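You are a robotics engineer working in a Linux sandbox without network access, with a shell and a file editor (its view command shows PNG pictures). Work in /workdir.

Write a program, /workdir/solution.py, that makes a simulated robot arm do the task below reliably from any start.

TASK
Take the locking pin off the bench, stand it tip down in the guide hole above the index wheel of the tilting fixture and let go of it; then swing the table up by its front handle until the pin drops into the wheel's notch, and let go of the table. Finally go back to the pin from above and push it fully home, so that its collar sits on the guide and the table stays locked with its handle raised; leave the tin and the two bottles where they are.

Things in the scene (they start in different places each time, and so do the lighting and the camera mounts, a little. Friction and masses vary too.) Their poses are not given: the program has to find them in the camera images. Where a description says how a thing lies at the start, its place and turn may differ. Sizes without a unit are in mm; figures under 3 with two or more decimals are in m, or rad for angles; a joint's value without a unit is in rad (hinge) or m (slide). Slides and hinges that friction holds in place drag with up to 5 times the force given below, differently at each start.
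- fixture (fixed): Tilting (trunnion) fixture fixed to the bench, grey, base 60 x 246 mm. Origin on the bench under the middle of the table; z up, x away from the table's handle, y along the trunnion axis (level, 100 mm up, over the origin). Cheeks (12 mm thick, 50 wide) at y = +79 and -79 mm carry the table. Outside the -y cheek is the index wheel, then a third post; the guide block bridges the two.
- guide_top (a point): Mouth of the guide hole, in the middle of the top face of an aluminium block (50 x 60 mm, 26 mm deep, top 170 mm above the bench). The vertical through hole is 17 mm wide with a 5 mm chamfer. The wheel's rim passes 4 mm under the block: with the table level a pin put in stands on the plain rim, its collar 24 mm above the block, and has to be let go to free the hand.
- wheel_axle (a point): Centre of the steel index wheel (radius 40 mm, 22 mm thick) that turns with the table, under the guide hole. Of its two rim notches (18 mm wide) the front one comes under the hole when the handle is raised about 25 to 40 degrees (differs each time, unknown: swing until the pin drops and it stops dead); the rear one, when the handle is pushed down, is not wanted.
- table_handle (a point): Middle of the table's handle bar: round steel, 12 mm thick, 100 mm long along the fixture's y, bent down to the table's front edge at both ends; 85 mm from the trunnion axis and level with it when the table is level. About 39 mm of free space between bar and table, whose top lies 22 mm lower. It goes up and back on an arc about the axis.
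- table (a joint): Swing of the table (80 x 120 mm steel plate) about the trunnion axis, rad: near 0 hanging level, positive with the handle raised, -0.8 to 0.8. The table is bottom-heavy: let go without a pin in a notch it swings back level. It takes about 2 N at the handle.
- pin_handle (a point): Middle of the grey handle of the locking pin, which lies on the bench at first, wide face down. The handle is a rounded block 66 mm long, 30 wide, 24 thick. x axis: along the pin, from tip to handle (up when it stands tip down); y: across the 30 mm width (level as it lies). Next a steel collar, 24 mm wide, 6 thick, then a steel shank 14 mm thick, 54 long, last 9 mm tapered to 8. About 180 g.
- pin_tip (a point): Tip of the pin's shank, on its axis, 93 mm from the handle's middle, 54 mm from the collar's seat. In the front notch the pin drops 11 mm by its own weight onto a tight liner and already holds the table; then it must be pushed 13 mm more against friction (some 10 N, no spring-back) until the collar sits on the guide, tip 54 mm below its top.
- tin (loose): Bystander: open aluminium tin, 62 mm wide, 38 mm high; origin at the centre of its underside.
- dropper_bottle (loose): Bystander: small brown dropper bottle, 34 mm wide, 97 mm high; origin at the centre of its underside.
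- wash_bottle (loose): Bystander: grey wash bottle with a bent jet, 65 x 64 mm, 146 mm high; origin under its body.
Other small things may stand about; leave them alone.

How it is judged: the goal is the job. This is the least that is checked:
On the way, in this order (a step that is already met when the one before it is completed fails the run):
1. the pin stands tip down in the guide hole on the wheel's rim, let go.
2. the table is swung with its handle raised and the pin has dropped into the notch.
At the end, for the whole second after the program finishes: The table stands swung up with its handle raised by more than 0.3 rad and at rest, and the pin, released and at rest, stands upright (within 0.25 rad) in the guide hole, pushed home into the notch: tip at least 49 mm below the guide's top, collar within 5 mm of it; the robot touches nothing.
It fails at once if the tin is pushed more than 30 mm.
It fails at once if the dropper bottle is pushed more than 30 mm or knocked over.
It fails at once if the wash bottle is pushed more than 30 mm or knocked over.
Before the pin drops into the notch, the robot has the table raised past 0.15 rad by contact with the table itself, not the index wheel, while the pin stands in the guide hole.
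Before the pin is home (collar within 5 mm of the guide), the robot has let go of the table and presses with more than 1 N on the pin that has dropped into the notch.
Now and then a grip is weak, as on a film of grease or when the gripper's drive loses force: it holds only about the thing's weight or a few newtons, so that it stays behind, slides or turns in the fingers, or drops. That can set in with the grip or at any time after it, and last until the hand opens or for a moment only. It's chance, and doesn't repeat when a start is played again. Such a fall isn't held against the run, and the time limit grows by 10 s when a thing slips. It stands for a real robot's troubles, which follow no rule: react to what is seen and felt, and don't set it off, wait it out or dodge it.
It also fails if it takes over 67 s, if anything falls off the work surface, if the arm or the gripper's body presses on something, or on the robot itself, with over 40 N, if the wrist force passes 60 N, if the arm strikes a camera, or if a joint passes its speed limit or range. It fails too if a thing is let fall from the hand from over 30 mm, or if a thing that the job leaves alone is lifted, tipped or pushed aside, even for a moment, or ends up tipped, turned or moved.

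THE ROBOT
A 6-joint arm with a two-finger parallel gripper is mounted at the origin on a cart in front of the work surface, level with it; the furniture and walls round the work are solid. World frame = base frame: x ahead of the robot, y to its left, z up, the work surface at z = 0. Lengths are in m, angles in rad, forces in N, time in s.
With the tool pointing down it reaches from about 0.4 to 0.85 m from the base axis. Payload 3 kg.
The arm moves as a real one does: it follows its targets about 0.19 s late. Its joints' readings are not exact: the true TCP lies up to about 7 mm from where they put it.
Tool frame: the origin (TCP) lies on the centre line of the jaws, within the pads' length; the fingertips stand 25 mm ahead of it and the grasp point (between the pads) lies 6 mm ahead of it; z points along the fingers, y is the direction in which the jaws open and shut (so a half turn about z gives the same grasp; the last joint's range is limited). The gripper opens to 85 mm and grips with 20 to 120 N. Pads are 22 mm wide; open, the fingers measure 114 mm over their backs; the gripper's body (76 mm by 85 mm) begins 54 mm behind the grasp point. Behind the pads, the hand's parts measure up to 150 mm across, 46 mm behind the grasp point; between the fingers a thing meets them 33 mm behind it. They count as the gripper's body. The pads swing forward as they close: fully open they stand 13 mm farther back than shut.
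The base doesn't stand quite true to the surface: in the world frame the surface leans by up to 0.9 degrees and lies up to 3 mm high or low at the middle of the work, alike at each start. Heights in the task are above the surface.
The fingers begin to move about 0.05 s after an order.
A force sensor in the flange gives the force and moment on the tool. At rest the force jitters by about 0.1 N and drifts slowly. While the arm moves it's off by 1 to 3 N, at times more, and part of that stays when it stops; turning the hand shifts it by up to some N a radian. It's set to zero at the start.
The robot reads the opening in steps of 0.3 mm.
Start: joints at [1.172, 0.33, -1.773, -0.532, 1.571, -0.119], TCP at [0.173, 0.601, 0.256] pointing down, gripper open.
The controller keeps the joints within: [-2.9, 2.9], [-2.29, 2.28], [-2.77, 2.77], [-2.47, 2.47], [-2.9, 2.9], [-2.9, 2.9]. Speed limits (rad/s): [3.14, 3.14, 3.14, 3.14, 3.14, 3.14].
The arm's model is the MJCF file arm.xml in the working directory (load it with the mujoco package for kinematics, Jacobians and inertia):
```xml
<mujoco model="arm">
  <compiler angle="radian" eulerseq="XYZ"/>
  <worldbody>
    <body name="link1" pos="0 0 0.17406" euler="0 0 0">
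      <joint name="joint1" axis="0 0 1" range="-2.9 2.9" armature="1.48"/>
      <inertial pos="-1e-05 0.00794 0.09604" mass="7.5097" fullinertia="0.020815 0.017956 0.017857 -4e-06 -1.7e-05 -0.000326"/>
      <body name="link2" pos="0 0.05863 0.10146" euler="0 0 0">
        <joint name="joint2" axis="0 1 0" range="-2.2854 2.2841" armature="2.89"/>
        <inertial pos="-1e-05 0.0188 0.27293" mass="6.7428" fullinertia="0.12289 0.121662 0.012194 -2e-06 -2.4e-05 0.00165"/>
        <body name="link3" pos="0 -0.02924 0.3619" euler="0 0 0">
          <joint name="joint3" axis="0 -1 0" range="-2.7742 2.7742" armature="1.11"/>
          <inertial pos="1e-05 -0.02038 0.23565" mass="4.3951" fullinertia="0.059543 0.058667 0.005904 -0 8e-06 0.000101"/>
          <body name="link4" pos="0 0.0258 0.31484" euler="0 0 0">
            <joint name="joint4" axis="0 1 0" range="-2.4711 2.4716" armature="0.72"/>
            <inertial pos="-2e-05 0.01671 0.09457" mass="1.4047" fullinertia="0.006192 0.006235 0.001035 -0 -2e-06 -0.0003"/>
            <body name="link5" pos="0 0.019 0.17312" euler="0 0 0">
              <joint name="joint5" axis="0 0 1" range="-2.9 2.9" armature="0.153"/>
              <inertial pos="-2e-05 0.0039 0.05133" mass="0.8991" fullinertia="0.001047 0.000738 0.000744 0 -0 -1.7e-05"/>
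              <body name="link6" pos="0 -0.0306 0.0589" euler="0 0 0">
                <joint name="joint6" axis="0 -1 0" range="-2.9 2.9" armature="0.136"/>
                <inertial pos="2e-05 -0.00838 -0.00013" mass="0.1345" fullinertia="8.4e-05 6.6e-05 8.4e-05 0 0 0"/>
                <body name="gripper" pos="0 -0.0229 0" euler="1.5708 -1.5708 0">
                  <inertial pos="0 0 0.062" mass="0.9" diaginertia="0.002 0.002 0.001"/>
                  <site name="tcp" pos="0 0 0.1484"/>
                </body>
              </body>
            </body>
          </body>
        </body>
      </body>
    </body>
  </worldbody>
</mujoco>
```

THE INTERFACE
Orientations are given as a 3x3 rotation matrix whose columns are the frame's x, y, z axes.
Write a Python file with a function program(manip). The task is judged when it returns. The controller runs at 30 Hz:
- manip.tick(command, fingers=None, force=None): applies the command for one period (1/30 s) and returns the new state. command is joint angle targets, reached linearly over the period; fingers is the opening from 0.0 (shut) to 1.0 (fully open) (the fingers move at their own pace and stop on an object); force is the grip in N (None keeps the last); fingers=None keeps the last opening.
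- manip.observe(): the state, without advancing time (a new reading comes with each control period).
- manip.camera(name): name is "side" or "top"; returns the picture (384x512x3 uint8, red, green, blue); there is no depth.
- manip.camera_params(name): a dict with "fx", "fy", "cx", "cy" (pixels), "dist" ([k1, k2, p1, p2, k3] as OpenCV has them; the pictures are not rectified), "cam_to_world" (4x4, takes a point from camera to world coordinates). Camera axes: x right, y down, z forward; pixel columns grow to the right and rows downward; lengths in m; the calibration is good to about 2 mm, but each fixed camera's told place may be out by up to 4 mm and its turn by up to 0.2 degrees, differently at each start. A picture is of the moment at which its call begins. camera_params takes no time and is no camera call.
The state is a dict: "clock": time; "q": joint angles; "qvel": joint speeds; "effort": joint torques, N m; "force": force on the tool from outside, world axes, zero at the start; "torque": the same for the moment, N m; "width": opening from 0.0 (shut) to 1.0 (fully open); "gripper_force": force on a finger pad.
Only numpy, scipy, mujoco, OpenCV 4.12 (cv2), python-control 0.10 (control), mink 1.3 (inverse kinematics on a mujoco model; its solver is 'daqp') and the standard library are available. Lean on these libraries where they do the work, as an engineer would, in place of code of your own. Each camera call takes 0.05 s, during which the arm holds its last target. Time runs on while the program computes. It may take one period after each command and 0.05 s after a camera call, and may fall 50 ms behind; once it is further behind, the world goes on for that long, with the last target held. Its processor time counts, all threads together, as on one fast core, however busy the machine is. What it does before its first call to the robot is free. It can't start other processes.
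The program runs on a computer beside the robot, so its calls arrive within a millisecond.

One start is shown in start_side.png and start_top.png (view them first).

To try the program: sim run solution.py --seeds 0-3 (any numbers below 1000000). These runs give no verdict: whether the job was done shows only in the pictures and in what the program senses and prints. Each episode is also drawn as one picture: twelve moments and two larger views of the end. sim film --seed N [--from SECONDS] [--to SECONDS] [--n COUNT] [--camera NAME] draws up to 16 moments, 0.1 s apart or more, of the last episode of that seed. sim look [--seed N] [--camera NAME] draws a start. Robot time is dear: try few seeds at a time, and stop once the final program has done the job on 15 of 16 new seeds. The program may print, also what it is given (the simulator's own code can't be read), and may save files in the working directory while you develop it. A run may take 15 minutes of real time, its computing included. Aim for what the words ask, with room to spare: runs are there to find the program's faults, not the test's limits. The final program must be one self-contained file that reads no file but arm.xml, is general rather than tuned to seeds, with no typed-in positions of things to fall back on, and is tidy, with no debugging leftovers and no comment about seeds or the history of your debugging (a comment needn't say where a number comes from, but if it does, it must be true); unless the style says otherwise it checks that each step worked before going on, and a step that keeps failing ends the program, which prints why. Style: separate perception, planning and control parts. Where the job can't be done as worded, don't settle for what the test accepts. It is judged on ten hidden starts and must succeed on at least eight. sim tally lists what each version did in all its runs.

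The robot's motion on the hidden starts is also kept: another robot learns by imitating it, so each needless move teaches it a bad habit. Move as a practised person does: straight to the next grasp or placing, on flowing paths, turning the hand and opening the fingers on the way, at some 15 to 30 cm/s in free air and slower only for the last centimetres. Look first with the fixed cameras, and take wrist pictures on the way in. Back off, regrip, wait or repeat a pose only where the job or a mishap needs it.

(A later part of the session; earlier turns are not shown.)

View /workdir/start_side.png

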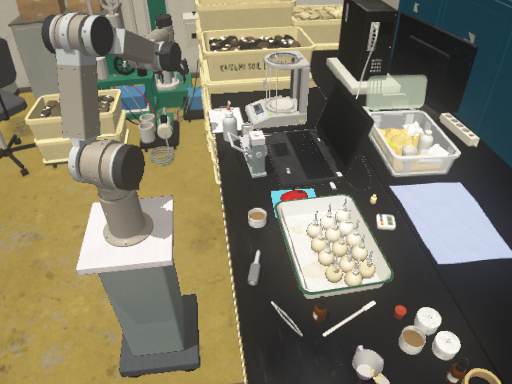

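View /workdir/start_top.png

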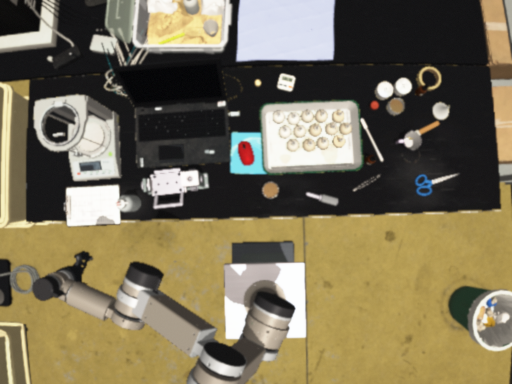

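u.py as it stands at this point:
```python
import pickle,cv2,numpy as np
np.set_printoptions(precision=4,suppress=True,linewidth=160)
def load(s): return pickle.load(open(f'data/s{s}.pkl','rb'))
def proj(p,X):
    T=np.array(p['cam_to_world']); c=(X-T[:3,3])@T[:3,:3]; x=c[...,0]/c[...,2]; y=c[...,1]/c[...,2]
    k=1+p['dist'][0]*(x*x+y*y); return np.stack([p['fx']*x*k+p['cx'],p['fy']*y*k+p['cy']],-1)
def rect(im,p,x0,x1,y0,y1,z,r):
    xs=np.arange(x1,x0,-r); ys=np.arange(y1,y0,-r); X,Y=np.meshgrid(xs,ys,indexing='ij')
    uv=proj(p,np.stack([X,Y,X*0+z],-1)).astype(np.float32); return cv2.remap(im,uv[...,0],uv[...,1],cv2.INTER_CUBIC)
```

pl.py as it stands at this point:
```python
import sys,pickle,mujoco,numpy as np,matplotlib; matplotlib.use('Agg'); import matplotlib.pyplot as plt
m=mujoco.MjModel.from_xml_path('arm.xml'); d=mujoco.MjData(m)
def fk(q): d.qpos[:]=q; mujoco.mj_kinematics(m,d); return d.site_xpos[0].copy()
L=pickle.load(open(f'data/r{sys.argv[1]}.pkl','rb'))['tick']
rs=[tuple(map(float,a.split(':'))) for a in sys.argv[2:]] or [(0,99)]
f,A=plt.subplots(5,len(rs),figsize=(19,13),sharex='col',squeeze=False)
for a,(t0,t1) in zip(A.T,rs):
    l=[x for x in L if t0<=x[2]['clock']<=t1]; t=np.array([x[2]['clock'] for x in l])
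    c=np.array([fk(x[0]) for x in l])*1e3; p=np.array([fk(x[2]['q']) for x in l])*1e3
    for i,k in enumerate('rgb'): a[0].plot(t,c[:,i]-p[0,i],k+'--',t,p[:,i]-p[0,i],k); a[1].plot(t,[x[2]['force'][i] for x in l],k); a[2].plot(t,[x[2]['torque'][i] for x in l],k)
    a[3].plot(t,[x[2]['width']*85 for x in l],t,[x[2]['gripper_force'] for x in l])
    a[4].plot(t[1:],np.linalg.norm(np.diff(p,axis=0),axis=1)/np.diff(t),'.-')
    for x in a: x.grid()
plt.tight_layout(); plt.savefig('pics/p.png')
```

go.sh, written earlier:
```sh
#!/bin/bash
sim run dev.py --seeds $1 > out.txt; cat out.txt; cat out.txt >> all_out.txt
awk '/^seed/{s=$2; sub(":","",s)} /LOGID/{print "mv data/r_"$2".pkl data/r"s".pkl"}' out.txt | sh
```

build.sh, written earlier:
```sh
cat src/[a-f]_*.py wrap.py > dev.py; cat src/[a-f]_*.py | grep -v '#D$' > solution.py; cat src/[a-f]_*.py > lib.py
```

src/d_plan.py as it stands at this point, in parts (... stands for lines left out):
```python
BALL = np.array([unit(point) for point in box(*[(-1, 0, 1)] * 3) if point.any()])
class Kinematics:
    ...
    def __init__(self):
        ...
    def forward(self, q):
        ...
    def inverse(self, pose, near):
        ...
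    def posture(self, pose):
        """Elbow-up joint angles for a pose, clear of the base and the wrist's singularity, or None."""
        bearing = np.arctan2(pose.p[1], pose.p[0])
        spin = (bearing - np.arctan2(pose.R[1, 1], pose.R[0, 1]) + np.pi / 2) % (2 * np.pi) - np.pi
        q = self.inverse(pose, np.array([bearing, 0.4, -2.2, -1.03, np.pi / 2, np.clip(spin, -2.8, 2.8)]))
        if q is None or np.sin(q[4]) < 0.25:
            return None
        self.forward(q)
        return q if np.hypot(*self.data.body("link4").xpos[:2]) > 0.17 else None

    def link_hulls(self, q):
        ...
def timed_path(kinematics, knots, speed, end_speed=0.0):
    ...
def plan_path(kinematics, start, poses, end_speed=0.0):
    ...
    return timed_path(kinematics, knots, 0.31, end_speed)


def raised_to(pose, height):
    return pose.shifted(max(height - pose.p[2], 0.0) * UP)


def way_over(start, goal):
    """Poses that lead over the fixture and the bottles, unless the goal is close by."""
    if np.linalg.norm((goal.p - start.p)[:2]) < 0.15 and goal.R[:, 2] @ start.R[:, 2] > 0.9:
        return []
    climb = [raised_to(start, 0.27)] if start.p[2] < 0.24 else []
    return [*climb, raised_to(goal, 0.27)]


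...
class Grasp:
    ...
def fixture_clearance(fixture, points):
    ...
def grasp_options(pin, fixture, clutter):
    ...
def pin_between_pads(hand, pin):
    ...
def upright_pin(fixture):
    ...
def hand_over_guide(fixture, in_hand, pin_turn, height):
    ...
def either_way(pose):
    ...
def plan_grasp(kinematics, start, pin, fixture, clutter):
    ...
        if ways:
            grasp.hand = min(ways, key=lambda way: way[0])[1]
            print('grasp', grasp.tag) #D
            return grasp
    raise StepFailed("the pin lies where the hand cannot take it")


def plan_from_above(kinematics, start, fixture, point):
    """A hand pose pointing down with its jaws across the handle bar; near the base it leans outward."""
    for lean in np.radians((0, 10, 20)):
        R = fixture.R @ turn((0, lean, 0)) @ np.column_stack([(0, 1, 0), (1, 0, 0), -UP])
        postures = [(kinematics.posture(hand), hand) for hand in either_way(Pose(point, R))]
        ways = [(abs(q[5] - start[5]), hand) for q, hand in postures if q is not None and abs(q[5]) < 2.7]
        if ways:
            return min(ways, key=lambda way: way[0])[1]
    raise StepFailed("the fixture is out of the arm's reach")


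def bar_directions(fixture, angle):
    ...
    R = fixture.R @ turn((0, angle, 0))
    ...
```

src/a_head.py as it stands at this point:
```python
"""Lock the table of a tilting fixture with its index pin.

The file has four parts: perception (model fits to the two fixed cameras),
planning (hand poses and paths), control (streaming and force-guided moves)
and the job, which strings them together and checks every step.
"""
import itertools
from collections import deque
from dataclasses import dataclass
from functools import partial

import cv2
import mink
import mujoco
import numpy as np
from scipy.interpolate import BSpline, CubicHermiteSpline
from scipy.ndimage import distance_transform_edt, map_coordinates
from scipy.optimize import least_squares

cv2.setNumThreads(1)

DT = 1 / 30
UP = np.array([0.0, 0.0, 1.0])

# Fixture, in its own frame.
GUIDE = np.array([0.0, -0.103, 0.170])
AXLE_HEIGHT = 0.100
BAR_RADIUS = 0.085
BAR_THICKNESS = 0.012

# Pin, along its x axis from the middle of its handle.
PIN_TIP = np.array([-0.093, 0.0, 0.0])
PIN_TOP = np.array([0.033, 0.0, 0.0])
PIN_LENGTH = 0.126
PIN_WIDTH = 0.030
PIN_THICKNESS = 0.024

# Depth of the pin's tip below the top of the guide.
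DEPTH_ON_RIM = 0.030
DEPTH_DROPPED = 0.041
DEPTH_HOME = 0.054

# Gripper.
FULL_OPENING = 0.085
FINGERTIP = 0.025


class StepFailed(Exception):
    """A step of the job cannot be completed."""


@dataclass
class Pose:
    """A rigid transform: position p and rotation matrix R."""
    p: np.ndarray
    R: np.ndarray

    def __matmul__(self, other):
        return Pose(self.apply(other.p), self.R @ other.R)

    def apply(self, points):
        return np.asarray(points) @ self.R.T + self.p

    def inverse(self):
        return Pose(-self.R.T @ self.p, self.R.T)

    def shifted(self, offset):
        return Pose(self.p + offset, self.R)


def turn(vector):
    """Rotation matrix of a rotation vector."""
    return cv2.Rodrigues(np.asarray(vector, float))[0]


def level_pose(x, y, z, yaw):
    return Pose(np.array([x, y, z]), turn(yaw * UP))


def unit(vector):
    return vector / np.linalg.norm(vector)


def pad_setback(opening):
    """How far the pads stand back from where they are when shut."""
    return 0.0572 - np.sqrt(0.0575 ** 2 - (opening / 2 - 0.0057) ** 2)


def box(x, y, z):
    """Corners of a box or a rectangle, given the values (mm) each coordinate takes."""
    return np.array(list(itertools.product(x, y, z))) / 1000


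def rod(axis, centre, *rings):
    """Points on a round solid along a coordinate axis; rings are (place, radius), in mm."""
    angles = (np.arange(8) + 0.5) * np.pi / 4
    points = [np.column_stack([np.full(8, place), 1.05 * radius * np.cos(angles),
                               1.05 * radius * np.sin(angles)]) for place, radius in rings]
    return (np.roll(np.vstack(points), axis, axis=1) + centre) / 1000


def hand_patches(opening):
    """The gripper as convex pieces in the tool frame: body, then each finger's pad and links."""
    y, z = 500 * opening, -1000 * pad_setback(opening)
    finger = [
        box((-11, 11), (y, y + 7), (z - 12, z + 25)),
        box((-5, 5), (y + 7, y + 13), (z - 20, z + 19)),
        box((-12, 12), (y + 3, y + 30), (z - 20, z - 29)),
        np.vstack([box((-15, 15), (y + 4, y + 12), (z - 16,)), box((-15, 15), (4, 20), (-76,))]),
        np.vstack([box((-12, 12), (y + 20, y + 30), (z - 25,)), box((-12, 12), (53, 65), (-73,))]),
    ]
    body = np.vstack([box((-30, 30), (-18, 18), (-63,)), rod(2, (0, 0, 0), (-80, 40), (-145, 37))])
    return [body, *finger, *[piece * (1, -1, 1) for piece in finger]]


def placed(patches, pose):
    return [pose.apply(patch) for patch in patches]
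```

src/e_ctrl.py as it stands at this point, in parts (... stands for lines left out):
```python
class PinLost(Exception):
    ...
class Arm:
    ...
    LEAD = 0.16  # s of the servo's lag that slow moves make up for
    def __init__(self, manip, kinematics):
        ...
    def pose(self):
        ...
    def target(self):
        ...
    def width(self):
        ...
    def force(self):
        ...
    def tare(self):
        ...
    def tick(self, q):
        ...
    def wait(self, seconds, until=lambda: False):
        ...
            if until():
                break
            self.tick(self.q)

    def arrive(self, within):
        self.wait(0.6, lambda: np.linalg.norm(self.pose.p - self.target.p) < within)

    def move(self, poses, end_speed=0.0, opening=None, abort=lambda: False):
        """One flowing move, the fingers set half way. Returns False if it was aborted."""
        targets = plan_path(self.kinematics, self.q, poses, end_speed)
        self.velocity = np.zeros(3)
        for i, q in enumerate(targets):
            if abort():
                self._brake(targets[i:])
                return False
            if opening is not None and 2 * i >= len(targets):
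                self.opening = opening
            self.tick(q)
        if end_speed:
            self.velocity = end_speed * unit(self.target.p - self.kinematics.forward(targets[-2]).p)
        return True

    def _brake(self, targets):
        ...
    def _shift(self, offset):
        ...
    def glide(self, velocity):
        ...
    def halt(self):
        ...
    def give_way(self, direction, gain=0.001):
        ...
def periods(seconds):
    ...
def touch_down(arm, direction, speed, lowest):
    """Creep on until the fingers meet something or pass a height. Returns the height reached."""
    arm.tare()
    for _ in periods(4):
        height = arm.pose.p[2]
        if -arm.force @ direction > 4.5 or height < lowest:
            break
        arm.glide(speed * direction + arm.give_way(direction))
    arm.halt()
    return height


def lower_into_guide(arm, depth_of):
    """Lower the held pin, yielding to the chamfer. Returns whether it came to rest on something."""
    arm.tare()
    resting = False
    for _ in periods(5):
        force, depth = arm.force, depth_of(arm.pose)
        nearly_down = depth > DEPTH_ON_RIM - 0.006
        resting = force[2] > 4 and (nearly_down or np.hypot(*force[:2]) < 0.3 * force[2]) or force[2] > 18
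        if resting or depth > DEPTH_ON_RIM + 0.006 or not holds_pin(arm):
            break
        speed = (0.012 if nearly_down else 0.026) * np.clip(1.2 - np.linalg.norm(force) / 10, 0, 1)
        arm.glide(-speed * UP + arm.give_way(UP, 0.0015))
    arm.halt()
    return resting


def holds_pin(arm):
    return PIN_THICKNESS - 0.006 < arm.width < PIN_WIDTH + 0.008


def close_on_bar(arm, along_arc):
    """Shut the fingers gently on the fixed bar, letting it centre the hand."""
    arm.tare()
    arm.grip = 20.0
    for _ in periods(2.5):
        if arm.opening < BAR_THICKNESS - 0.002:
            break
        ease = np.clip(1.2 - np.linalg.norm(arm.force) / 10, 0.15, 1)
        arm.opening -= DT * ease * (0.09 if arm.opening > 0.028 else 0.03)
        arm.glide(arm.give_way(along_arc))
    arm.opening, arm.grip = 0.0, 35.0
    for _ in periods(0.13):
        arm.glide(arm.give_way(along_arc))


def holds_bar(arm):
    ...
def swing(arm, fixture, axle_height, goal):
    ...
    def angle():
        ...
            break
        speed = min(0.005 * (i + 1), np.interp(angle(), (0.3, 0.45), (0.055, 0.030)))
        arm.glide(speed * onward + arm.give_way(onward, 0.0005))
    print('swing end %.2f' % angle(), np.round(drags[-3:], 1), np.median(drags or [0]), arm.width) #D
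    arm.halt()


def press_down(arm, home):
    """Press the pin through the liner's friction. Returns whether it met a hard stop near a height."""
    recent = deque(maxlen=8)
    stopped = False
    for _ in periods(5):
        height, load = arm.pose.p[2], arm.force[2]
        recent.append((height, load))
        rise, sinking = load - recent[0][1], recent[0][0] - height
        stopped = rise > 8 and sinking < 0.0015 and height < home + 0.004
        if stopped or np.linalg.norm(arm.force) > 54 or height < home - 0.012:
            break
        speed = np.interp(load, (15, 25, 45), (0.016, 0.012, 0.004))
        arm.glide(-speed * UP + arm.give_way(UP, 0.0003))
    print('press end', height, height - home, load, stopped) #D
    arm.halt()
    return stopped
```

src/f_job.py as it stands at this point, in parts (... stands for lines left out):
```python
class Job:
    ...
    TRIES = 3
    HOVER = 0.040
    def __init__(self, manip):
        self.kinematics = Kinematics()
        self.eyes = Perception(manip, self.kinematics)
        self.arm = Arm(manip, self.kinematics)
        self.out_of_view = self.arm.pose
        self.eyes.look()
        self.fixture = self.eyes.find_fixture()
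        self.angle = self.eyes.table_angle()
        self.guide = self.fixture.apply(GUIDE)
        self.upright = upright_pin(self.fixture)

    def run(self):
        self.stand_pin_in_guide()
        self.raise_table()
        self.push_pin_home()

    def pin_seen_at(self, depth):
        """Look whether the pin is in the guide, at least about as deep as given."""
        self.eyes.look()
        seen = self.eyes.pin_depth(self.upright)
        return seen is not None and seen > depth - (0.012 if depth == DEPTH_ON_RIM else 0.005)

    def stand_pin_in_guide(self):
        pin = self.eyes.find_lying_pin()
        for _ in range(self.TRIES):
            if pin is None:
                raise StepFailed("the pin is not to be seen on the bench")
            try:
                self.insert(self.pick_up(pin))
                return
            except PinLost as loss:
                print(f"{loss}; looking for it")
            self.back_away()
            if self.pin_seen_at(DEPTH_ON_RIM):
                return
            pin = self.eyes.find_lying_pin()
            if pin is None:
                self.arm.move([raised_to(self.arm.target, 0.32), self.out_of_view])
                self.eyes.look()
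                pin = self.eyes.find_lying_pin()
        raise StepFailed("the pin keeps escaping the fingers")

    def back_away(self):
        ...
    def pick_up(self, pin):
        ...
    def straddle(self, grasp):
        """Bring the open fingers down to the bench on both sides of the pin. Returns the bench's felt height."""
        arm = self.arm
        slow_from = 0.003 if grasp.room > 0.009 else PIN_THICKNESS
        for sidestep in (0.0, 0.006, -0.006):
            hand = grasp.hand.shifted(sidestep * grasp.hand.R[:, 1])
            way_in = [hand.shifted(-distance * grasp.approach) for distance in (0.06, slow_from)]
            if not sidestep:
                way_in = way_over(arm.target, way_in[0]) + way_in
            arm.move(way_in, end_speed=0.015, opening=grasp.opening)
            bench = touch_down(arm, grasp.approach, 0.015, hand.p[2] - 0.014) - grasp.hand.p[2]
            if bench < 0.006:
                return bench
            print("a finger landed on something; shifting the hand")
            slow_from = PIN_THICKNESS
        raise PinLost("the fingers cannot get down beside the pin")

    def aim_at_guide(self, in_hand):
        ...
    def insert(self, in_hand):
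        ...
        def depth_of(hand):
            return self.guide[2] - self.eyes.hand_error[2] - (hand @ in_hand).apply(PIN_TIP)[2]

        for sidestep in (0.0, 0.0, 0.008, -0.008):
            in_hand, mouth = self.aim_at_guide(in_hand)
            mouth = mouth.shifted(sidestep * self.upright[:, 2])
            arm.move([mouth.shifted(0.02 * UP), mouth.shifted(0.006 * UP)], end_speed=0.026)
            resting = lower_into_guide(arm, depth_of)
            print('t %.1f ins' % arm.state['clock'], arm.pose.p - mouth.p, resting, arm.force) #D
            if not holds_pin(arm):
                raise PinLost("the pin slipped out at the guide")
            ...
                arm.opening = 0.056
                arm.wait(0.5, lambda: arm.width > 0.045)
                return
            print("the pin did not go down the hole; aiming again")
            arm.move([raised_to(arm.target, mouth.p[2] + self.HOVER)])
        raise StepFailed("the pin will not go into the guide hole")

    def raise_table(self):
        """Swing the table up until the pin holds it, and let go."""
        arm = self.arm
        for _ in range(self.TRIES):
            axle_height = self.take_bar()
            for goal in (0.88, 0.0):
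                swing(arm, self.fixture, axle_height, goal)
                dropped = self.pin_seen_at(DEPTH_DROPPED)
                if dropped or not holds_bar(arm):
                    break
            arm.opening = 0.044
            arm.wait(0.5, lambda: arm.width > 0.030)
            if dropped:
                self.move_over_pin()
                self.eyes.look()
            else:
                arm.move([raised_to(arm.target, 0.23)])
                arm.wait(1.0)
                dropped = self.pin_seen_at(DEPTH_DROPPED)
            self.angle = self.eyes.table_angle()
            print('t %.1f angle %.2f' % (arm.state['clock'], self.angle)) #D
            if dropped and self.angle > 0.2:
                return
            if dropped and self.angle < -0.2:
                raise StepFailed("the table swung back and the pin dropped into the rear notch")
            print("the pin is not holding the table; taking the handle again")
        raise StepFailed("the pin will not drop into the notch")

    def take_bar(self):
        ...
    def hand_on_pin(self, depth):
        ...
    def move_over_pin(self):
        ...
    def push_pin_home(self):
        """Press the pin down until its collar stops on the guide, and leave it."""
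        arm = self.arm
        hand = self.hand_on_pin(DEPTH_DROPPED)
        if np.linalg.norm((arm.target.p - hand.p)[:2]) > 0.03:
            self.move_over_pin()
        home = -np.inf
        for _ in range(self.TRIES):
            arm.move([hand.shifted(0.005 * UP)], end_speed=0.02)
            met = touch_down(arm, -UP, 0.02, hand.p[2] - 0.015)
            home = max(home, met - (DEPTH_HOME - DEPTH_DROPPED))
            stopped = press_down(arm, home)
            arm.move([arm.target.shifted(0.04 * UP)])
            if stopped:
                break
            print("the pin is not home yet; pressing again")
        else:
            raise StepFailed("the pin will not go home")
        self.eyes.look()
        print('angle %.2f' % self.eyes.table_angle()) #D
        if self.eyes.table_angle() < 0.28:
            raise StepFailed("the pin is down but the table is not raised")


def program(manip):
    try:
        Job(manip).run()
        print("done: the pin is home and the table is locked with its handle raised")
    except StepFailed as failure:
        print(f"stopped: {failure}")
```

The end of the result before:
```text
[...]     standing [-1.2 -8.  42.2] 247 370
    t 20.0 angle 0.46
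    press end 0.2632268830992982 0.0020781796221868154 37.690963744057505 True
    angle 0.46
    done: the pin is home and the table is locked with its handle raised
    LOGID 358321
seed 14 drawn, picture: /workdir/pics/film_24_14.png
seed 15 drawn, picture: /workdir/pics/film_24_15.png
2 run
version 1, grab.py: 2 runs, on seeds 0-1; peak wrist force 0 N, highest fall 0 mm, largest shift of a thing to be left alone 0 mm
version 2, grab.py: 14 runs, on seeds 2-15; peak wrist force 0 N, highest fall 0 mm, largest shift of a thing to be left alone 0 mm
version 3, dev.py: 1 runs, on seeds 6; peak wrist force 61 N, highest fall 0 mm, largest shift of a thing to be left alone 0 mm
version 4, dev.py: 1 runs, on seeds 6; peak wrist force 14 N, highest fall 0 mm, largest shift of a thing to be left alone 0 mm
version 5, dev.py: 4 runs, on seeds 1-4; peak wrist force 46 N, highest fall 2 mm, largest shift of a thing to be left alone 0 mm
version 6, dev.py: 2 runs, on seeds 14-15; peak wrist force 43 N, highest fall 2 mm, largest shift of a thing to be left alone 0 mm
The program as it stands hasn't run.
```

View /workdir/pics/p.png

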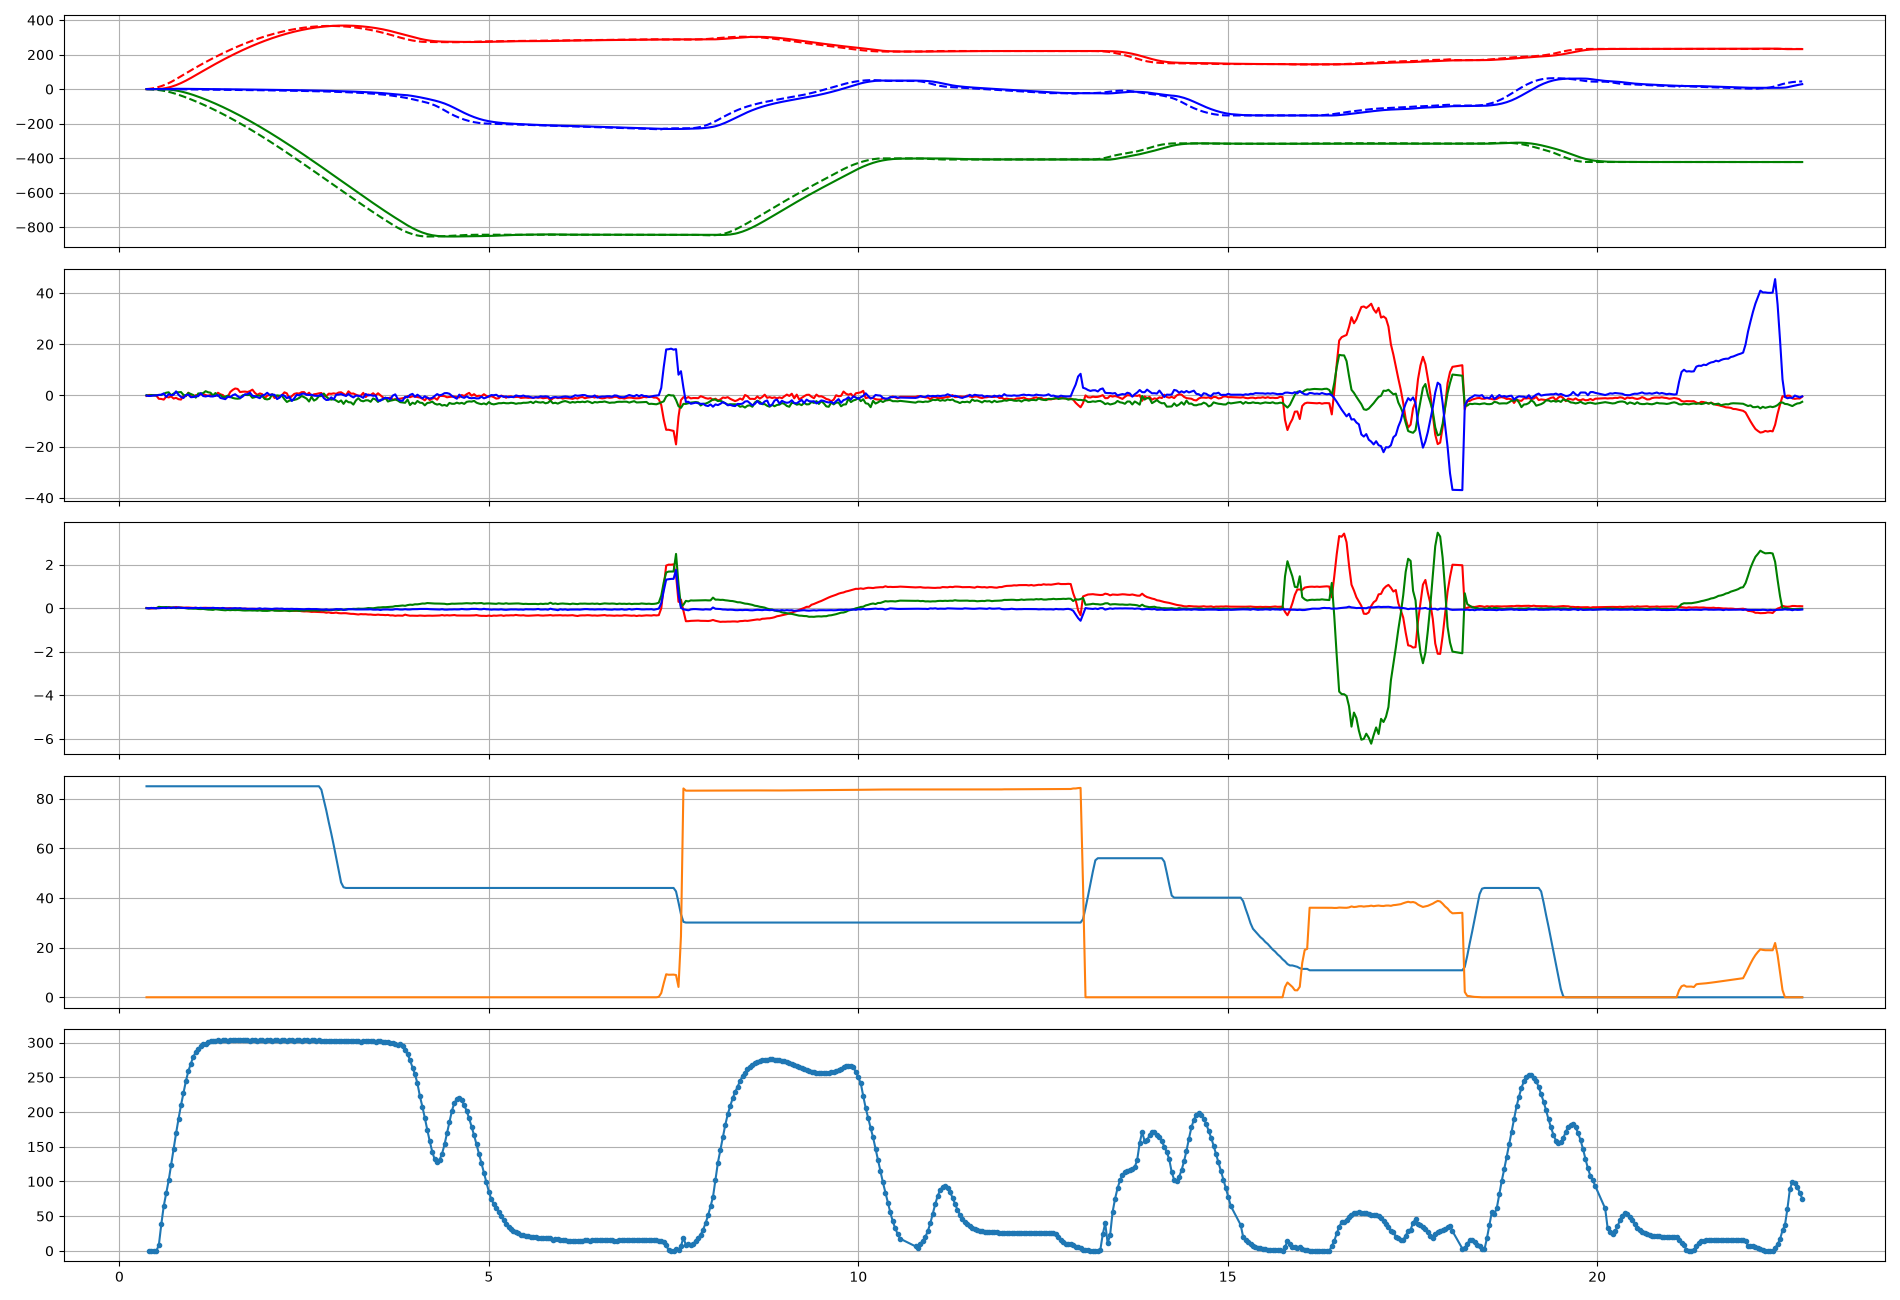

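```bash
cd /workdir; cp -r src src_grip; python - <<'E'
s=open('src/d_plan.py').read()
s=s[:s.index('def plan_from_above')]+'''def least_turning(kinematics, start, hand, offsets):
    """Of a hand pose's two forms, the nearer one that is also within reach at some offsets, or None."""
    ways = []
    for way in either_way(hand):
        postures = [kinematics.posture(way.shifted(offset)) for offset in (0.0, *offsets)]
        if all(q is not None and abs(q[5]) < 2.75 for q in postures):
            ways.append((abs(postures[0][5] - start[5]), way))
    return min(ways, key=lambda way: way[0])[1] if ways else None


def bar_place(fixture, angle):
    return fixture.apply((-BAR_RADIUS * np.cos(angle), 0, AXLE_HEIGHT + BAR_RADIUS * np.sin(angle)))


def bar_heading(fixture, angle):
    """The direction in which the handle bar rises."""
    return fixture.R @ (np.sin(angle), 0, np.cos(angle))


def plan_hook(kinematics, start, fixture, bar):
    """The hand's pose with its shut fingers slanting under the handle bar.

    The bar rides on the side of the pads and is free to slide there. A rigid
    grip would turn every millimetre of error into tens of newtons on the hinge.
    """
    tilt = np.radians(52)
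    for heading in np.radians((45, 38, 31, 24)):
        z = fixture.R @ (np.sin(tilt) * np.sin(heading), -np.sin(tilt) * np.cos(heading), -np.cos(tilt))
        x = unit(np.cross(z, fixture.R[:, 1]))
        hand = Pose(bar - (PAD_WIDTH + BAR_THICKNESS) / 2 * x - 0.004 * z, np.column_stack([x, np.cross(z, x), z]))
        hand = least_turning(kinematics, start, hand, [-HOOK_GAP * UP, off_the_bar(hand).p - hand.p])
        if hand:
            print('hook heading', np.degrees(heading)) #D
            return hand
    raise StepFailed("the table's handle is out of the arm's reach")


def off_the_bar(hand):
    """The hooked hand drawn out from under the bar."""
    upper_side = hand.R[:, 0] * np.sign(hand.R[2, 0])
    return hand.shifted(-0.03 * upper_side - 0.05 * hand.R[:, 2])


def plan_press(kinematics, start, point):
    """The hand's pose pointing down at a point, with the last joint turned as little as may be."""
    yaw = np.arctan2(point[1], point[0]) - np.clip(start[5], -2.4, 2.4)
    hand = least_turning(kinematics, start, Pose(point, turn(yaw * UP) @ np.diag([1, -1, -1])), [-0.02 * UP])
    if hand is None:
        raise StepFailed("the pin's top is out of the arm's reach")
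    return hand

'''
a=s.index('def way_over'); b=s.index('@dataclass\nclass Grasp')
s=s[:a]+'''def way_over(fixture, start, goal):
    """Poses that lead over the fixture and the bottles, unless the goal is close by."""
    back = (start.p - goal.p) * (1, 1, 0)
    if np.linalg.norm(back) < 0.15 and goal.R[:, 2] @ start.R[:, 2] > 0.9:
        return []
    climb = [raised_to(start, 0.27)] if start.p[2] < 0.24 else []
    slant = 0.4 * np.clip(fixture_clearance(fixture, goal.p[None]) - 0.08, 0, np.linalg.norm(back))
    return [*climb, raised_to(goal.shifted(slant * unit(back)), 0.27)]


'''+s[b:]
s=s.replace("BALL = ","HOOK_GAP = 0.012  # how far under the bar the fingers come in\nBALL = ")
open('src/d_plan.py','w').write(s)

s=open('src/e_ctrl.py').read()
a=s.index('def close_on_bar'); b=s.index('def press_down')
s=s[:a]+'''def swing(arm, fixture, angle, goal):
    """Carry the bar along its arc from one angle toward another, until it stops dead. Returns the angle."""
    sense = np.sign(goal - angle)
    drags = []
    while sense * (goal - angle) > 0:
        onward = sense * bar_heading(fixture, max(angle, 0.0))
        drags.append(-arm.force @ onward)
        if drags[-1] > 25 or angle > 0.4 and drags[-1] > np.median(drags[-20:]) + 7:
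            break
        speed = min(0.01 * len(drags), np.interp(angle, (0.3, 0.5), (0.07, 0.03)))
        arm.glide(speed * onward)
        angle += sense * speed * DT / BAR_RADIUS
    print('swing end %.2f' % angle, np.round(drags[-3:], 1), np.median(drags)) #D
    arm.halt()
    return angle


'''+s[b:]
s=s.replace("    arm.halt()\n    return height\n","    return height\n").replace("deque(maxlen=8)","deque(maxlen=4)").replace("rise > 8 and sinking < 0.0015","rise > 4 and rise > 1e4 * sinking")
s=s.replace('''    """Creep on until the fingers meet something or pass a height. Returns the height reached."""''','''    """Creep on until the fingers meet something or pass a height. Returns the height, still moving."""''')
s=s.replace('''    def move(self, poses, end_speed=0.0, opening=None, abort=lambda: False):
        """One flowing move, the fingers set half way.''','''    def move(self, poses, end_speed=0.0, opening=None, abort=lambda: False):
        """One flowing move, the fingers set on the way.''').replace("2 * i >= len(targets)","i >= 0.45 * len(targets)")
open('src/e_ctrl.py','w').write(s)

s=open('src/f_job.py').read()
s=s.replace("way_over(arm","way_over(self.fixture, arm").replace("0.014) - grasp.hand.p[2]\n","0.014) - grasp.hand.p[2]\n            arm.halt()\n")
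a=s.index('    def pin_seen_at'); b=s.index('    def stand_pin')
s=s[:a]+'''    def pin_deeper_than(self, depth):
        self.eyes.look()
        seen = self.eyes.pin_depth(self.upright)
        return seen is not None and seen > depth

    def pin_in_guide(self):
        return self.pin_deeper_than(DEPTH_ON_RIM / 2)

    def pin_dropped(self):
        return self.pin_deeper_than((DEPTH_ON_RIM + DEPTH_DROPPED) / 2)

'''+s[b:]
s=s.replace("self.pin_seen_at(DEPTH_ON_RIM)","self.pin_in_guide()")
s=s.replace('''                self.insert(self.pick_up(pin))
''','''                self.insert(self.pick_up(pin))
                self.reach_under_bar()
                if not self.pin_in_guide():
                    raise PinLost("the pin is not standing in the guide")
''').replace('''    def stand_pin_in_guide(self):
''','''    def stand_pin_in_guide(self):
        """Leave the pin standing on the wheel's rim. Ends with the fingers under the table's handle."""
''').replace('''            if self.pin_in_guide():
                return''','''            if self.pin_in_guide():
                self.reach_under_bar()
                return''')
a=s.index('    def raise_table'); b=s.index('        home = -np.inf')
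s=s[:a]+'''    def reach_under_bar(self):
        """Draw back from the pin and bring the fingers, shut on the way, in under the handle bar."""
        arm = self.arm
        bar = bar_place(self.fixture, self.rest_angle) - self.eyes.hand_error
        hook = plan_hook(self.kinematics, arm.q, self.fixture, bar)
        here, outside = arm.target, off_the_bar(hook)
        arm.move([raised_to(here.shifted(-0.06 * here.R[:, 2]), 0.26), raised_to(outside, 0.24), outside,
                  hook.shifted(-HOOK_GAP * UP)], opening=0.0)
        arm.arrive(0.012)

    def raise_table(self):
        """Swing the table up until the pin drops, and leave it held by the pin. Ends over the pin."""
        arm = self.arm
        angle = self.rest_angle - HOOK_GAP / BAR_RADIUS
        arm.tare()
        for _ in range(self.TRIES):
            angle = swing(arm, self.fixture, angle, 0.95)
            if self.pin_dropped():
                break
            print("the pin has not dropped; lowering the table to swing it again")
            angle = swing(arm, self.fixture, angle, self.rest_angle - HOOK_GAP / BAR_RADIUS)
        else:
            raise StepFailed("the pin will not drop into the notch")
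        over_pin = self.hand_on_pin(DEPTH_ON_RIM).shifted(0.008 * UP)
        risen = raised_to(Pose(arm.target.p, over_pin.R), over_pin.p[2] + 0.02)
        arm.move([off_the_bar(arm.target), risen, over_pin.shifted(0.02 * UP), over_pin])
        arm.arrive(0.015)
        self.check_table_is_up(0.2)

    def check_table_is_up(self, least_angle):
        self.eyes.look()
        angle = self.eyes.table_angle()
        print('t %.1f angle %.2f' % (self.arm.state['clock'], angle)) #D
        if angle < least_angle:
            raise StepFailed(f"the pin does not hold the table up: it stands at {angle:.2f} rad")

    def hand_on_pin(self, depth):
        """The hand's pose with its shut fingertips on the pin, which the table's weight tips backward."""
        point = self.fixture.apply(GUIDE + (0.006, 0, PIN_LENGTH - depth + FINGERTIP))
        return plan_press(self.kinematics, self.arm.q, point - self.eyes.hand_error * (1, 1, 0))

    def push_pin_home(self):
        """Press the pin down until its collar stops on the guide, and leave it."""
        arm = self.arm
        hand = Pose(self.hand_on_pin(DEPTH_DROPPED).p, arm.target.R)
'''+s[b:]
a=s.index("        self.eyes.look()\n        print('angle"); b=s.index('def program')
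s=s[:a]+"        self.check_table_is_up(0.28)\n\n\n"+s[b:]
s=s.replace("self.angle =","self.rest_angle =")
open('src/f_job.py','w').write(s)
E
sed -i 's/^FINGERTIP = 0.025/FINGERTIP = 0.025\nPAD_WIDTH = 0.022/' src/a_head.py; sh build.sh
cat > t7.py <<'E'
from u import *
from lib import *
from scipy.spatial import cKDTree
K=Kinematics(); rng=np.random.default_rng(0)
def dense(ps,n=300): return np.vstack([rng.dirichlet(np.ones(len(p))*.08,n)@p for p in ps])
for x,y,yaw in itertools.product((.385,.49),(.23,.35),(-.12,.35)):
    F=level_pose(x,y,0,yaw); ih=Pose(np.array([0,0,.012]),turn((0,np.pi+.61,0))).inverse()
    here=hand_over_guide(F,ih,upright_pin(F),-.03); q=K.posture(here); pin=dense(placed(PIN_PATCHES,here@ih),1000)
    hook=plan_hook(K,q,F,bar_place(F,.04)); out=off_the_bar(hook)
    def obs(a):
        R=turn((0,a,0)); return cKDTree(np.vstack([dense(placed(BASE_PATCHES+TOWER_PATCHES,F)+placed(TABLE_PATCHES,F@Pose(.1*(UP-R@UP),R)),1000),pin]))
    def rep(P,T,w):
        H=[dense(hand_patches(v),80) for v in(w,0)]; room=[]
        for q in P: K.forward(q); room.append(np.hypot(*K.data.body('link4').xpos[:2]))
        print('  ',len(P),[int(1e3*T.query(K.forward(P[i]).apply(H[i>.5*len(P)]))[0].min()) for i in range(0,len(P),4)],'room %.3f'%min(room),'q3 %.2f'%P[:,2].min(),'dq6 %.2f'%(P[-1,5]-P[0,5]),'v %.1f'%(np.abs(np.diff(P,axis=0)).max()*30))
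    print(x,y,yaw,K.posture(hook),K.data.body('link4').xpos)
    rep(plan_path(K,q,[raised_to(here.shifted(-.06*here.R[:,2]),.26),raised_to(out,.24),out,hook.shifted(-HOOK_GAP*UP)]),obs(.04),.056)
    h=hook.shifted(bar_place(F,.72)-bar_place(F,.04)); q=K.posture(h); o=plan_press(K,q,F.apply(GUIDE+(.006,0,.129)))
    rep(plan_path(K,q,[off_the_bar(h),raised_to(Pose(h.p,o.R),o.p[2]+.02),o.shifted(.02*UP),o]),obs(.46),0)
E
python t7.py
```

```text
hook heading 45.0
0.385 0.23 -0.12 [ 0.9199  0.4394 -2.5974 -1.1542  0.7034 -1.7228] [0.0693 0.1821 0.2899]
   62 [14, 14, 14, 32, 59, 91, 106, 91, 85, 64, 38, 20, 18, 13, 8, 7] room 0.195 q3 -2.60 dq6 -0.57 v 1.5
Traceback (most recent call last):
  File "/workdir/t7.py", line 18, in <module>
    h=hook.shifted(bar_place(F,.72)-bar_place(F,.04)); q=K.posture(h); o=plan_press(K,q,F.apply(GUIDE+(.006,0,.129)))
                                                                         ~~~~~~~~~~^^^^^^^^^^^^^^^^^^^^^^^^^^^^^^^^^^
  File "/workdir/lib.py", line 743, in plan_press
    raise StepFailed("the pin's top is out of the arm's reach")
lib.StepFailed: the pin's top is out of the arm's reach
```

```bash
cd /workdir; python - <<'E'
s=open('src/d_plan.py').read()
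s=s.replace('''        return q if np.hypot(*self.data.body("link4").xpos[:2]) > 0.17 else None''','''        x, y, z = self.data.body("link4").xpos
        above_shoulder = max(z - self.data.body("link2").xpos[2], 0.0)
        return q if np.linalg.norm((x, y, above_shoulder)) > 0.17 else None''')
open('src/d_plan.py','w').write(s)
E
sh build.sh; python t7.py && ./go.sh 0 && ./go.sh 9; python pl.py 0
```

View /workdir/pics/p.png

```text
hook heading 45.0
0.385 0.23 -0.12 [ 0.9199  0.4394 -2.5974 -1.1542  0.7034 -1.7228] [0.0693 0.1821 0.2899]
   62 [14, 14, 14, 32, 59, 91, 106, 91, 85, 64, 38, 20, 18, 13, 8, 7] room 0.195 q3 -2.60 dq6 -0.57 v 1.5
   58 [0, 0, 0, 9, 25, 46, 74, 102, 86, 69, 49, 29, 22, 14, 9] room 0.165 q3 -2.56 dq6 -0.19 v 1.3
Traceback (most recent call last):
  File "/workdir/t7.py", line 9, in <module>
    hook=plan_hook(K,q,F,bar_place(F,.04)); out=off_the_bar(hook)
  File "/workdir/lib.py", line 731, in plan_hook
    raise StepFailed("the table's handle is out of the arm's reach")
lib.StepFailed: the table's handle is out of the arm's reach
Traceback (most recent call last):
  File "/workdir/pl.py", line 4, in <module>
    L=pickle.load(open(f'data/r{sys.argv[1]}.pkl','rb'))['tick']
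                  ~~~~^^^^^^^^^^^^^^^^^^^^^^^^^^^^^^^^^
FileNotFoundError: [Errno 2] No such file or directory: 'data/r0.pkl'
```

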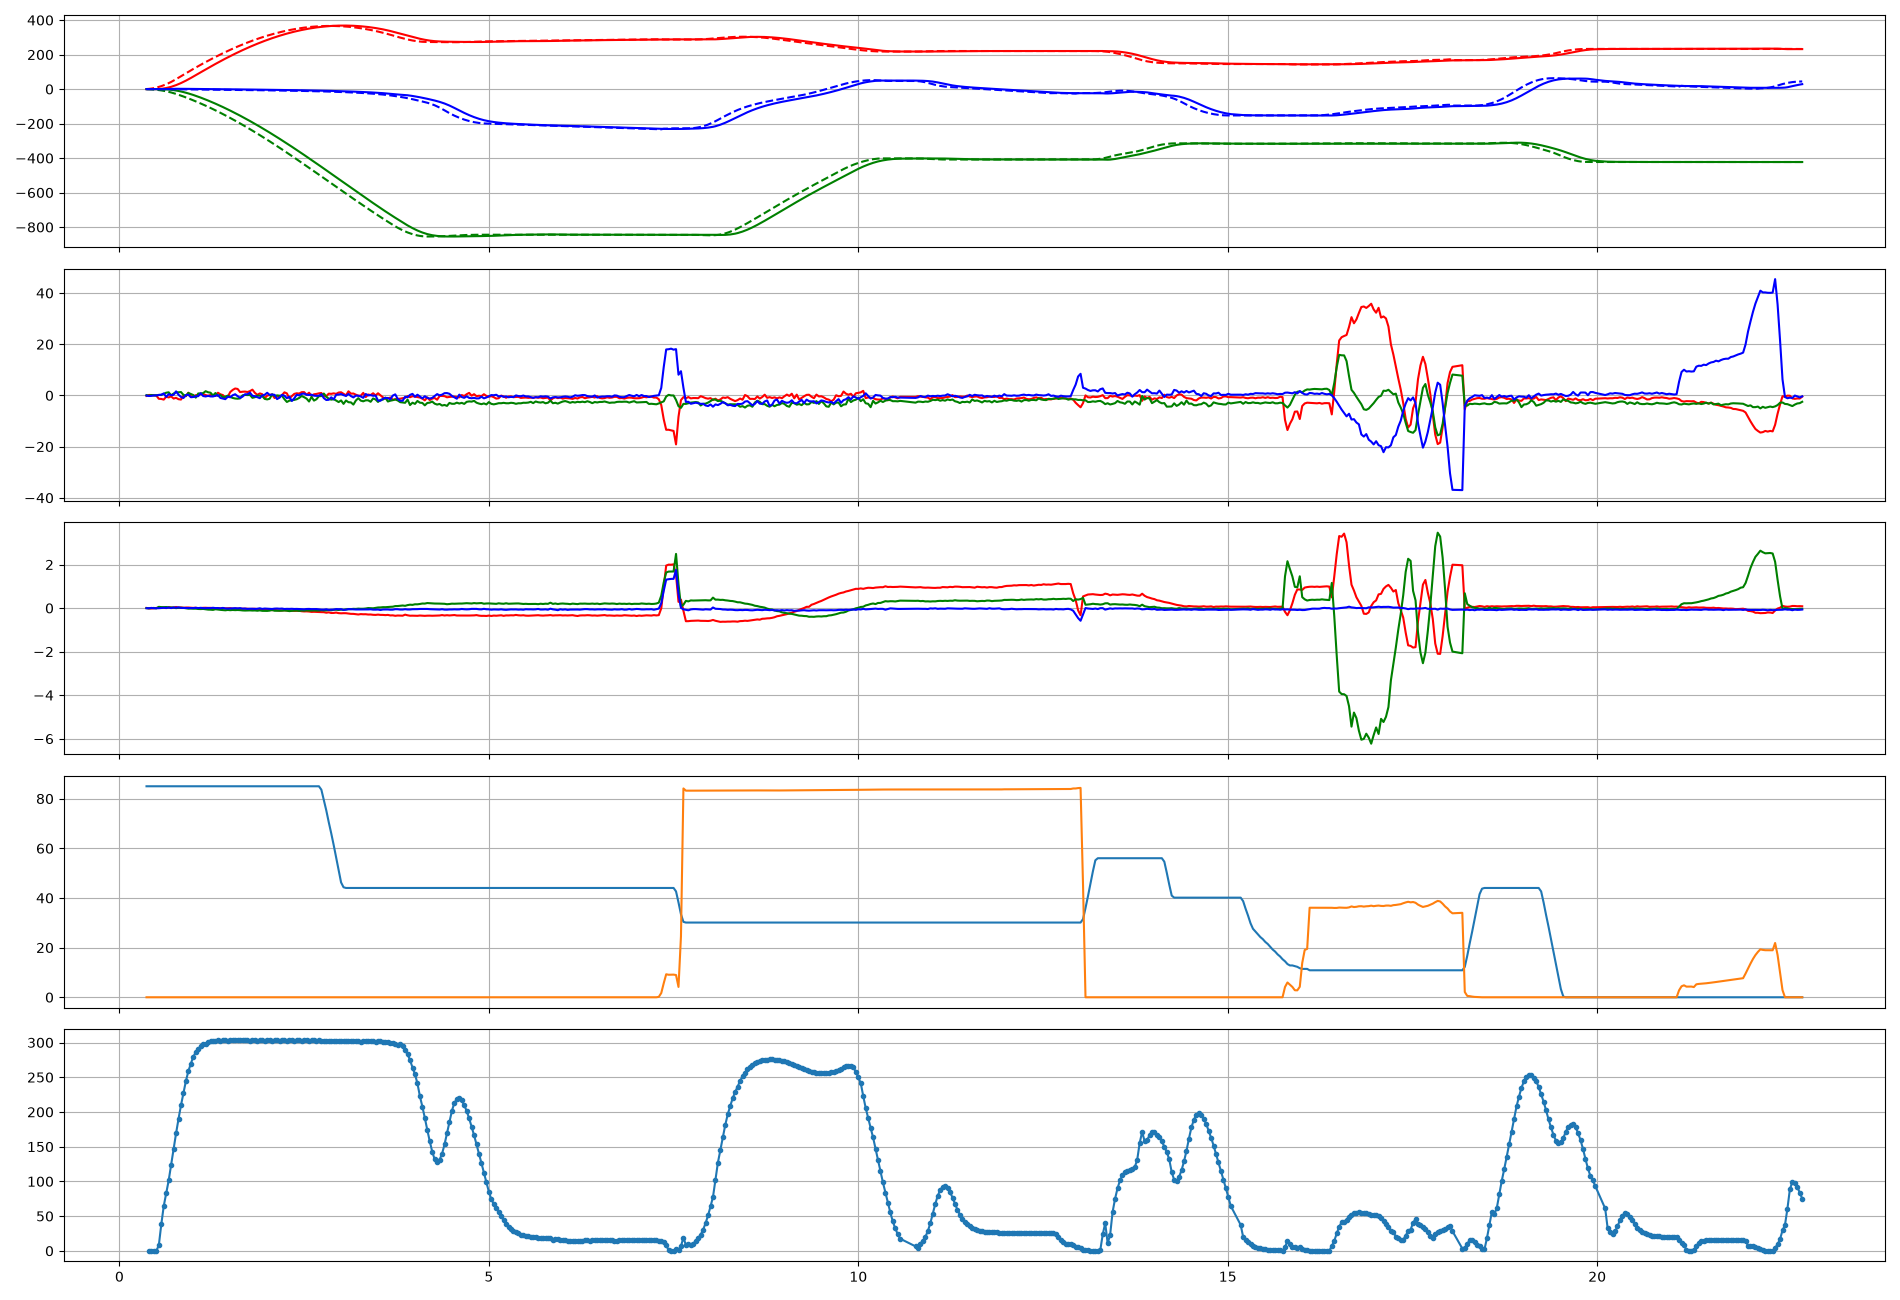

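```bash
cd /workdir; python - <<'E'
s=open('src/d_plan.py').read()
s=s.replace('''    tilt = np.radians(52)
    for heading in np.radians((45, 38, 31, 24)):''','''    for tilt, heading in np.radians(((52, 45), (54, 38), (56, 31), (60, 25), (62, 19))):''').replace("above_shoulder)) > 0.17","above_shoulder)) > 0.165")
s=s.replace('''def bar_place(fixture, angle):
    return fixture.apply((-BAR_RADIUS * np.cos(angle), 0, ''','''def bar_place(fixture, angle):
    """The point of the handle bar that the fingers lift, a little to the hand's side of the middle."""
    return fixture.apply((-BAR_RADIUS * np.cos(angle), 0.015, ''')
open('src/d_plan.py','w').write(s)
E
sh build.sh; python t7.py && ./go.sh 0 && ./go.sh 9 && python pl.py 0
```

```text
hook heading 45.0
0.385 0.23 -0.12 [ 0.938   0.428  -2.5461 -1.0715  0.7091 -1.6965] [0.0754 0.1961 0.2943]
   62 [14, 14, 14, 32, 61, 94, 106, 91, 86, 66, 39, 21, 17, 14, 8, 6] room 0.210 q3 -2.55 dq6 -0.55 v 1.4
   58 [0, 0, 0, 10, 26, 49, 78, 110, 94, 75, 51, 29, 22, 14, 9] room 0.170 q3 -2.51 dq6 -0.19 v 1.3
hook heading 19.0
0.385 0.23 0.35 [ 0.9246  0.4503 -2.6436 -1.0982  0.5414 -2.0229] [0.0598 0.171  0.2869]
   65 [13, 14, 16, 34, 60, 92, 107, 91, 75, 74, 47, 21, 15, 13, 7, 5, 3] room 0.181 q3 -2.64 dq6 -0.83 v 1.7
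   61 [0, 0, 0, 7, 22, 42, 66, 94, 104, 86, 67, 42, 26, 21, 12, 9] room 0.168 q3 -2.58 dq6 -0.17 v 1.5
hook heading 45.0
0.385 0.35 -0.12 [ 1.0726  0.484  -2.1309 -0.575   0.7618 -1.5115] [0.1076 0.3133 0.3237]
   59 [14, 12, 14, 31, 64, 99, 102, 87, 81, 59, 33, 19, 17, 11, 7] room 0.261 q3 -2.26 dq6 -0.32 v 1.0
   57 [0, 0, 1, 15, 34, 57, 87, 109, 90, 69, 43, 28, 20, 13, 9] room 0.221 q3 -2.20 dq6 -0.17 v 1.3
hook heading 45.0
0.385 0.35 0.35 [ 1.0547  0.929  -2.549  -2.0101  0.6674 -2.2532] [0.0438 0.189  0.195 ]
   65 [14, 14, 18, 33, 59, 87, 106, 94, 81, 75, 56, 32, 16, 14, 12, 8, 6] room 0.194 q3 -2.59 dq6 -1.03 v 1.6
   63 [0, 0, 0, 1, 6, 18, 44, 75, 104, 91, 76, 56, 33, 23, 16, 9] room 0.208 q3 -2.55 dq6 -0.15 v 1.7
hook heading 45.0
0.49 0.23 -0.12 [ 0.7625  0.6614 -2.3975 -1.3646  0.6692 -1.9657] [0.1414 0.2114 0.2473]
   61 [14, 13, 14, 35, 64, 96, 106, 91, 86, 65, 38, 20, 16, 13, 9, 7] room 0.254 q3 -2.39 dq6 -0.74 v 1.3
   59 [0, 0, 0, 8, 23, 41, 70, 102, 95, 78, 56, 34, 24, 17, 10] room 0.261 q3 -2.37 dq6 -0.15 v 1.4
hook heading 25.0
0.49 0.23 0.35 [ 0.7276  1.019  -2.5025 -2.0521  0.5266 -2.5081] [0.1062 0.1685 0.1728]
   67 [14, 14, 17, 31, 58, 86, 102, 93, 78, 80, 63, 38, 15, 11, 8, 6, 5] room 0.199 q3 -2.58 dq6 -1.26 v 1.6
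   65 [0, 0, 0, 0, 1, 9, 32, 62, 95, 92, 80, 65, 43, 30, 21, 14, 10] room 0.217 q3 -2.52 dq6 0.01 v 1.7
hook heading 45.0
0.49 0.35 -0.12 [ 0.9144  0.6296 -2.0335 -0.7868  0.7017 -1.731 ] [0.1748 0.3173 0.2885]
   59 [13, 13, 16, 32, 65, 99, 103, 88, 82, 60, 33, 18, 16, 9, 6] room 0.342 q3 -2.03 dq6 -0.48 v 1.0
   57 [0, 0, 1, 14, 32, 56, 86, 107, 90, 70, 44, 27, 20, 12, 9] room 0.311 q3 -2.00 dq6 -0.14 v 1.4
hook heading 45.0
0.49 0.35 0.35 [ 0.8593  1.073  -2.3061 -2.1441  0.7103 -2.554 ] [0.1175 0.2208 0.1423]
   67 [14, 12, 14, 30, 55, 80, 89, 85, 78, 82, 74, 57, 32, 17, 15, 10, 8] room 0.234 q3 -2.47 dq6 -1.28 v 1.7
   64 [0, 0, 0, 0, 0, 14, 41, 71, 101, 91, 79, 63, 41, 25, 19, 11] room 0.263 q3 -2.35 dq6 0.06 v 1.9
seed 0: ran (22.67 s, 0.33 s of it while the program computed)
  peaks (forces smoothed over 0.04 s; joint_speed as a share of its limit): {'wrist_N': 32.35, 'joint_speed': 0.38}
  printed:
    fixture [0.3931 0.3045 0.    ] yaw -0.05 q 0.92 [-0.0051 -0.0035  0.    ]
    pin [ 0.4586 -0.1926  0.012 ] [-0.24   -0.9708] q 0.98
    grasp (35, 20, 0.05, np.float64(0.0065), np.float64(0.0065))
    t 7.2 bench -0.0077 width 0.0293
    held [ 3.2 -2.9  7.2 -8.3  7.1 -3.2] 699.3402648881078 [ 0.  0. -8.] 891.0862807541774
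    t 12.7 ins [ 0.0006  0.0018 -0.0307] True [-1.6397  0.8046  7.8478]
    hook heading 45.0
    standing [ 2.8  1.1 21.6] 61 141
    swing end 0.73 [ 5.6  7.6 10.4] 1.4511790256377834
    standing [-0.3 -6.8 40. ] 149 291
    t 18.7 angle 0.43
    press end 0.26343622104387876 0.0020385086059895308 24.531806440949072 True
    t 21.3 angle 0.42
    done: the pin is home and the table is locked with its handle raised
    LOGID 5e2157
seed 0 drawn, picture: /workdir/pics/film_25_0.png
1 run
seed 9: stopped at 16.56 s: the force at the wrist passed 60 N (16.56 s, 0.32 s of it while the program computed)
  peaks (forces smoothed over 0.04 s; joint_speed as a share of its limit): {'wrist_N': 61.0, 'joint_speed': 0.57}
  printed:
    fixture [0.4526 0.2796 0.    ] yaw 0.22 q 0.97 [-0.011  -0.0034  0.    ]
    pin [ 0.4361 -0.0795  0.012 ] [-0.5084 -0.8611] q 0.98
    grasp (35, 0, 0.058, np.float64(0.014), np.float64(0.0154))
    t 5.7 bench -0.0066 width 0.0281
    held [ 1.8 -1.9  8.  -3.9  4.2  1.6] 662.7446032732234 [0. 0. 8.] 814.9051548764207
    t 11.3 ins [-0.003   0.0037 -0.0297] True [-0.1277 -5.5331  7.2932]
    hook heading 45.0
    standing [ 5.4  1.6 30. ] 53 189
    swing end 0.75 [ 6.   7.8 11.3] 1.462468905091012
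    standing [ 3.2 -8.2 40. ] 62 259
    LOGID 9378f6
seed 9 drawn, picture: /workdir/pics/film_26_9.png
1 run
```

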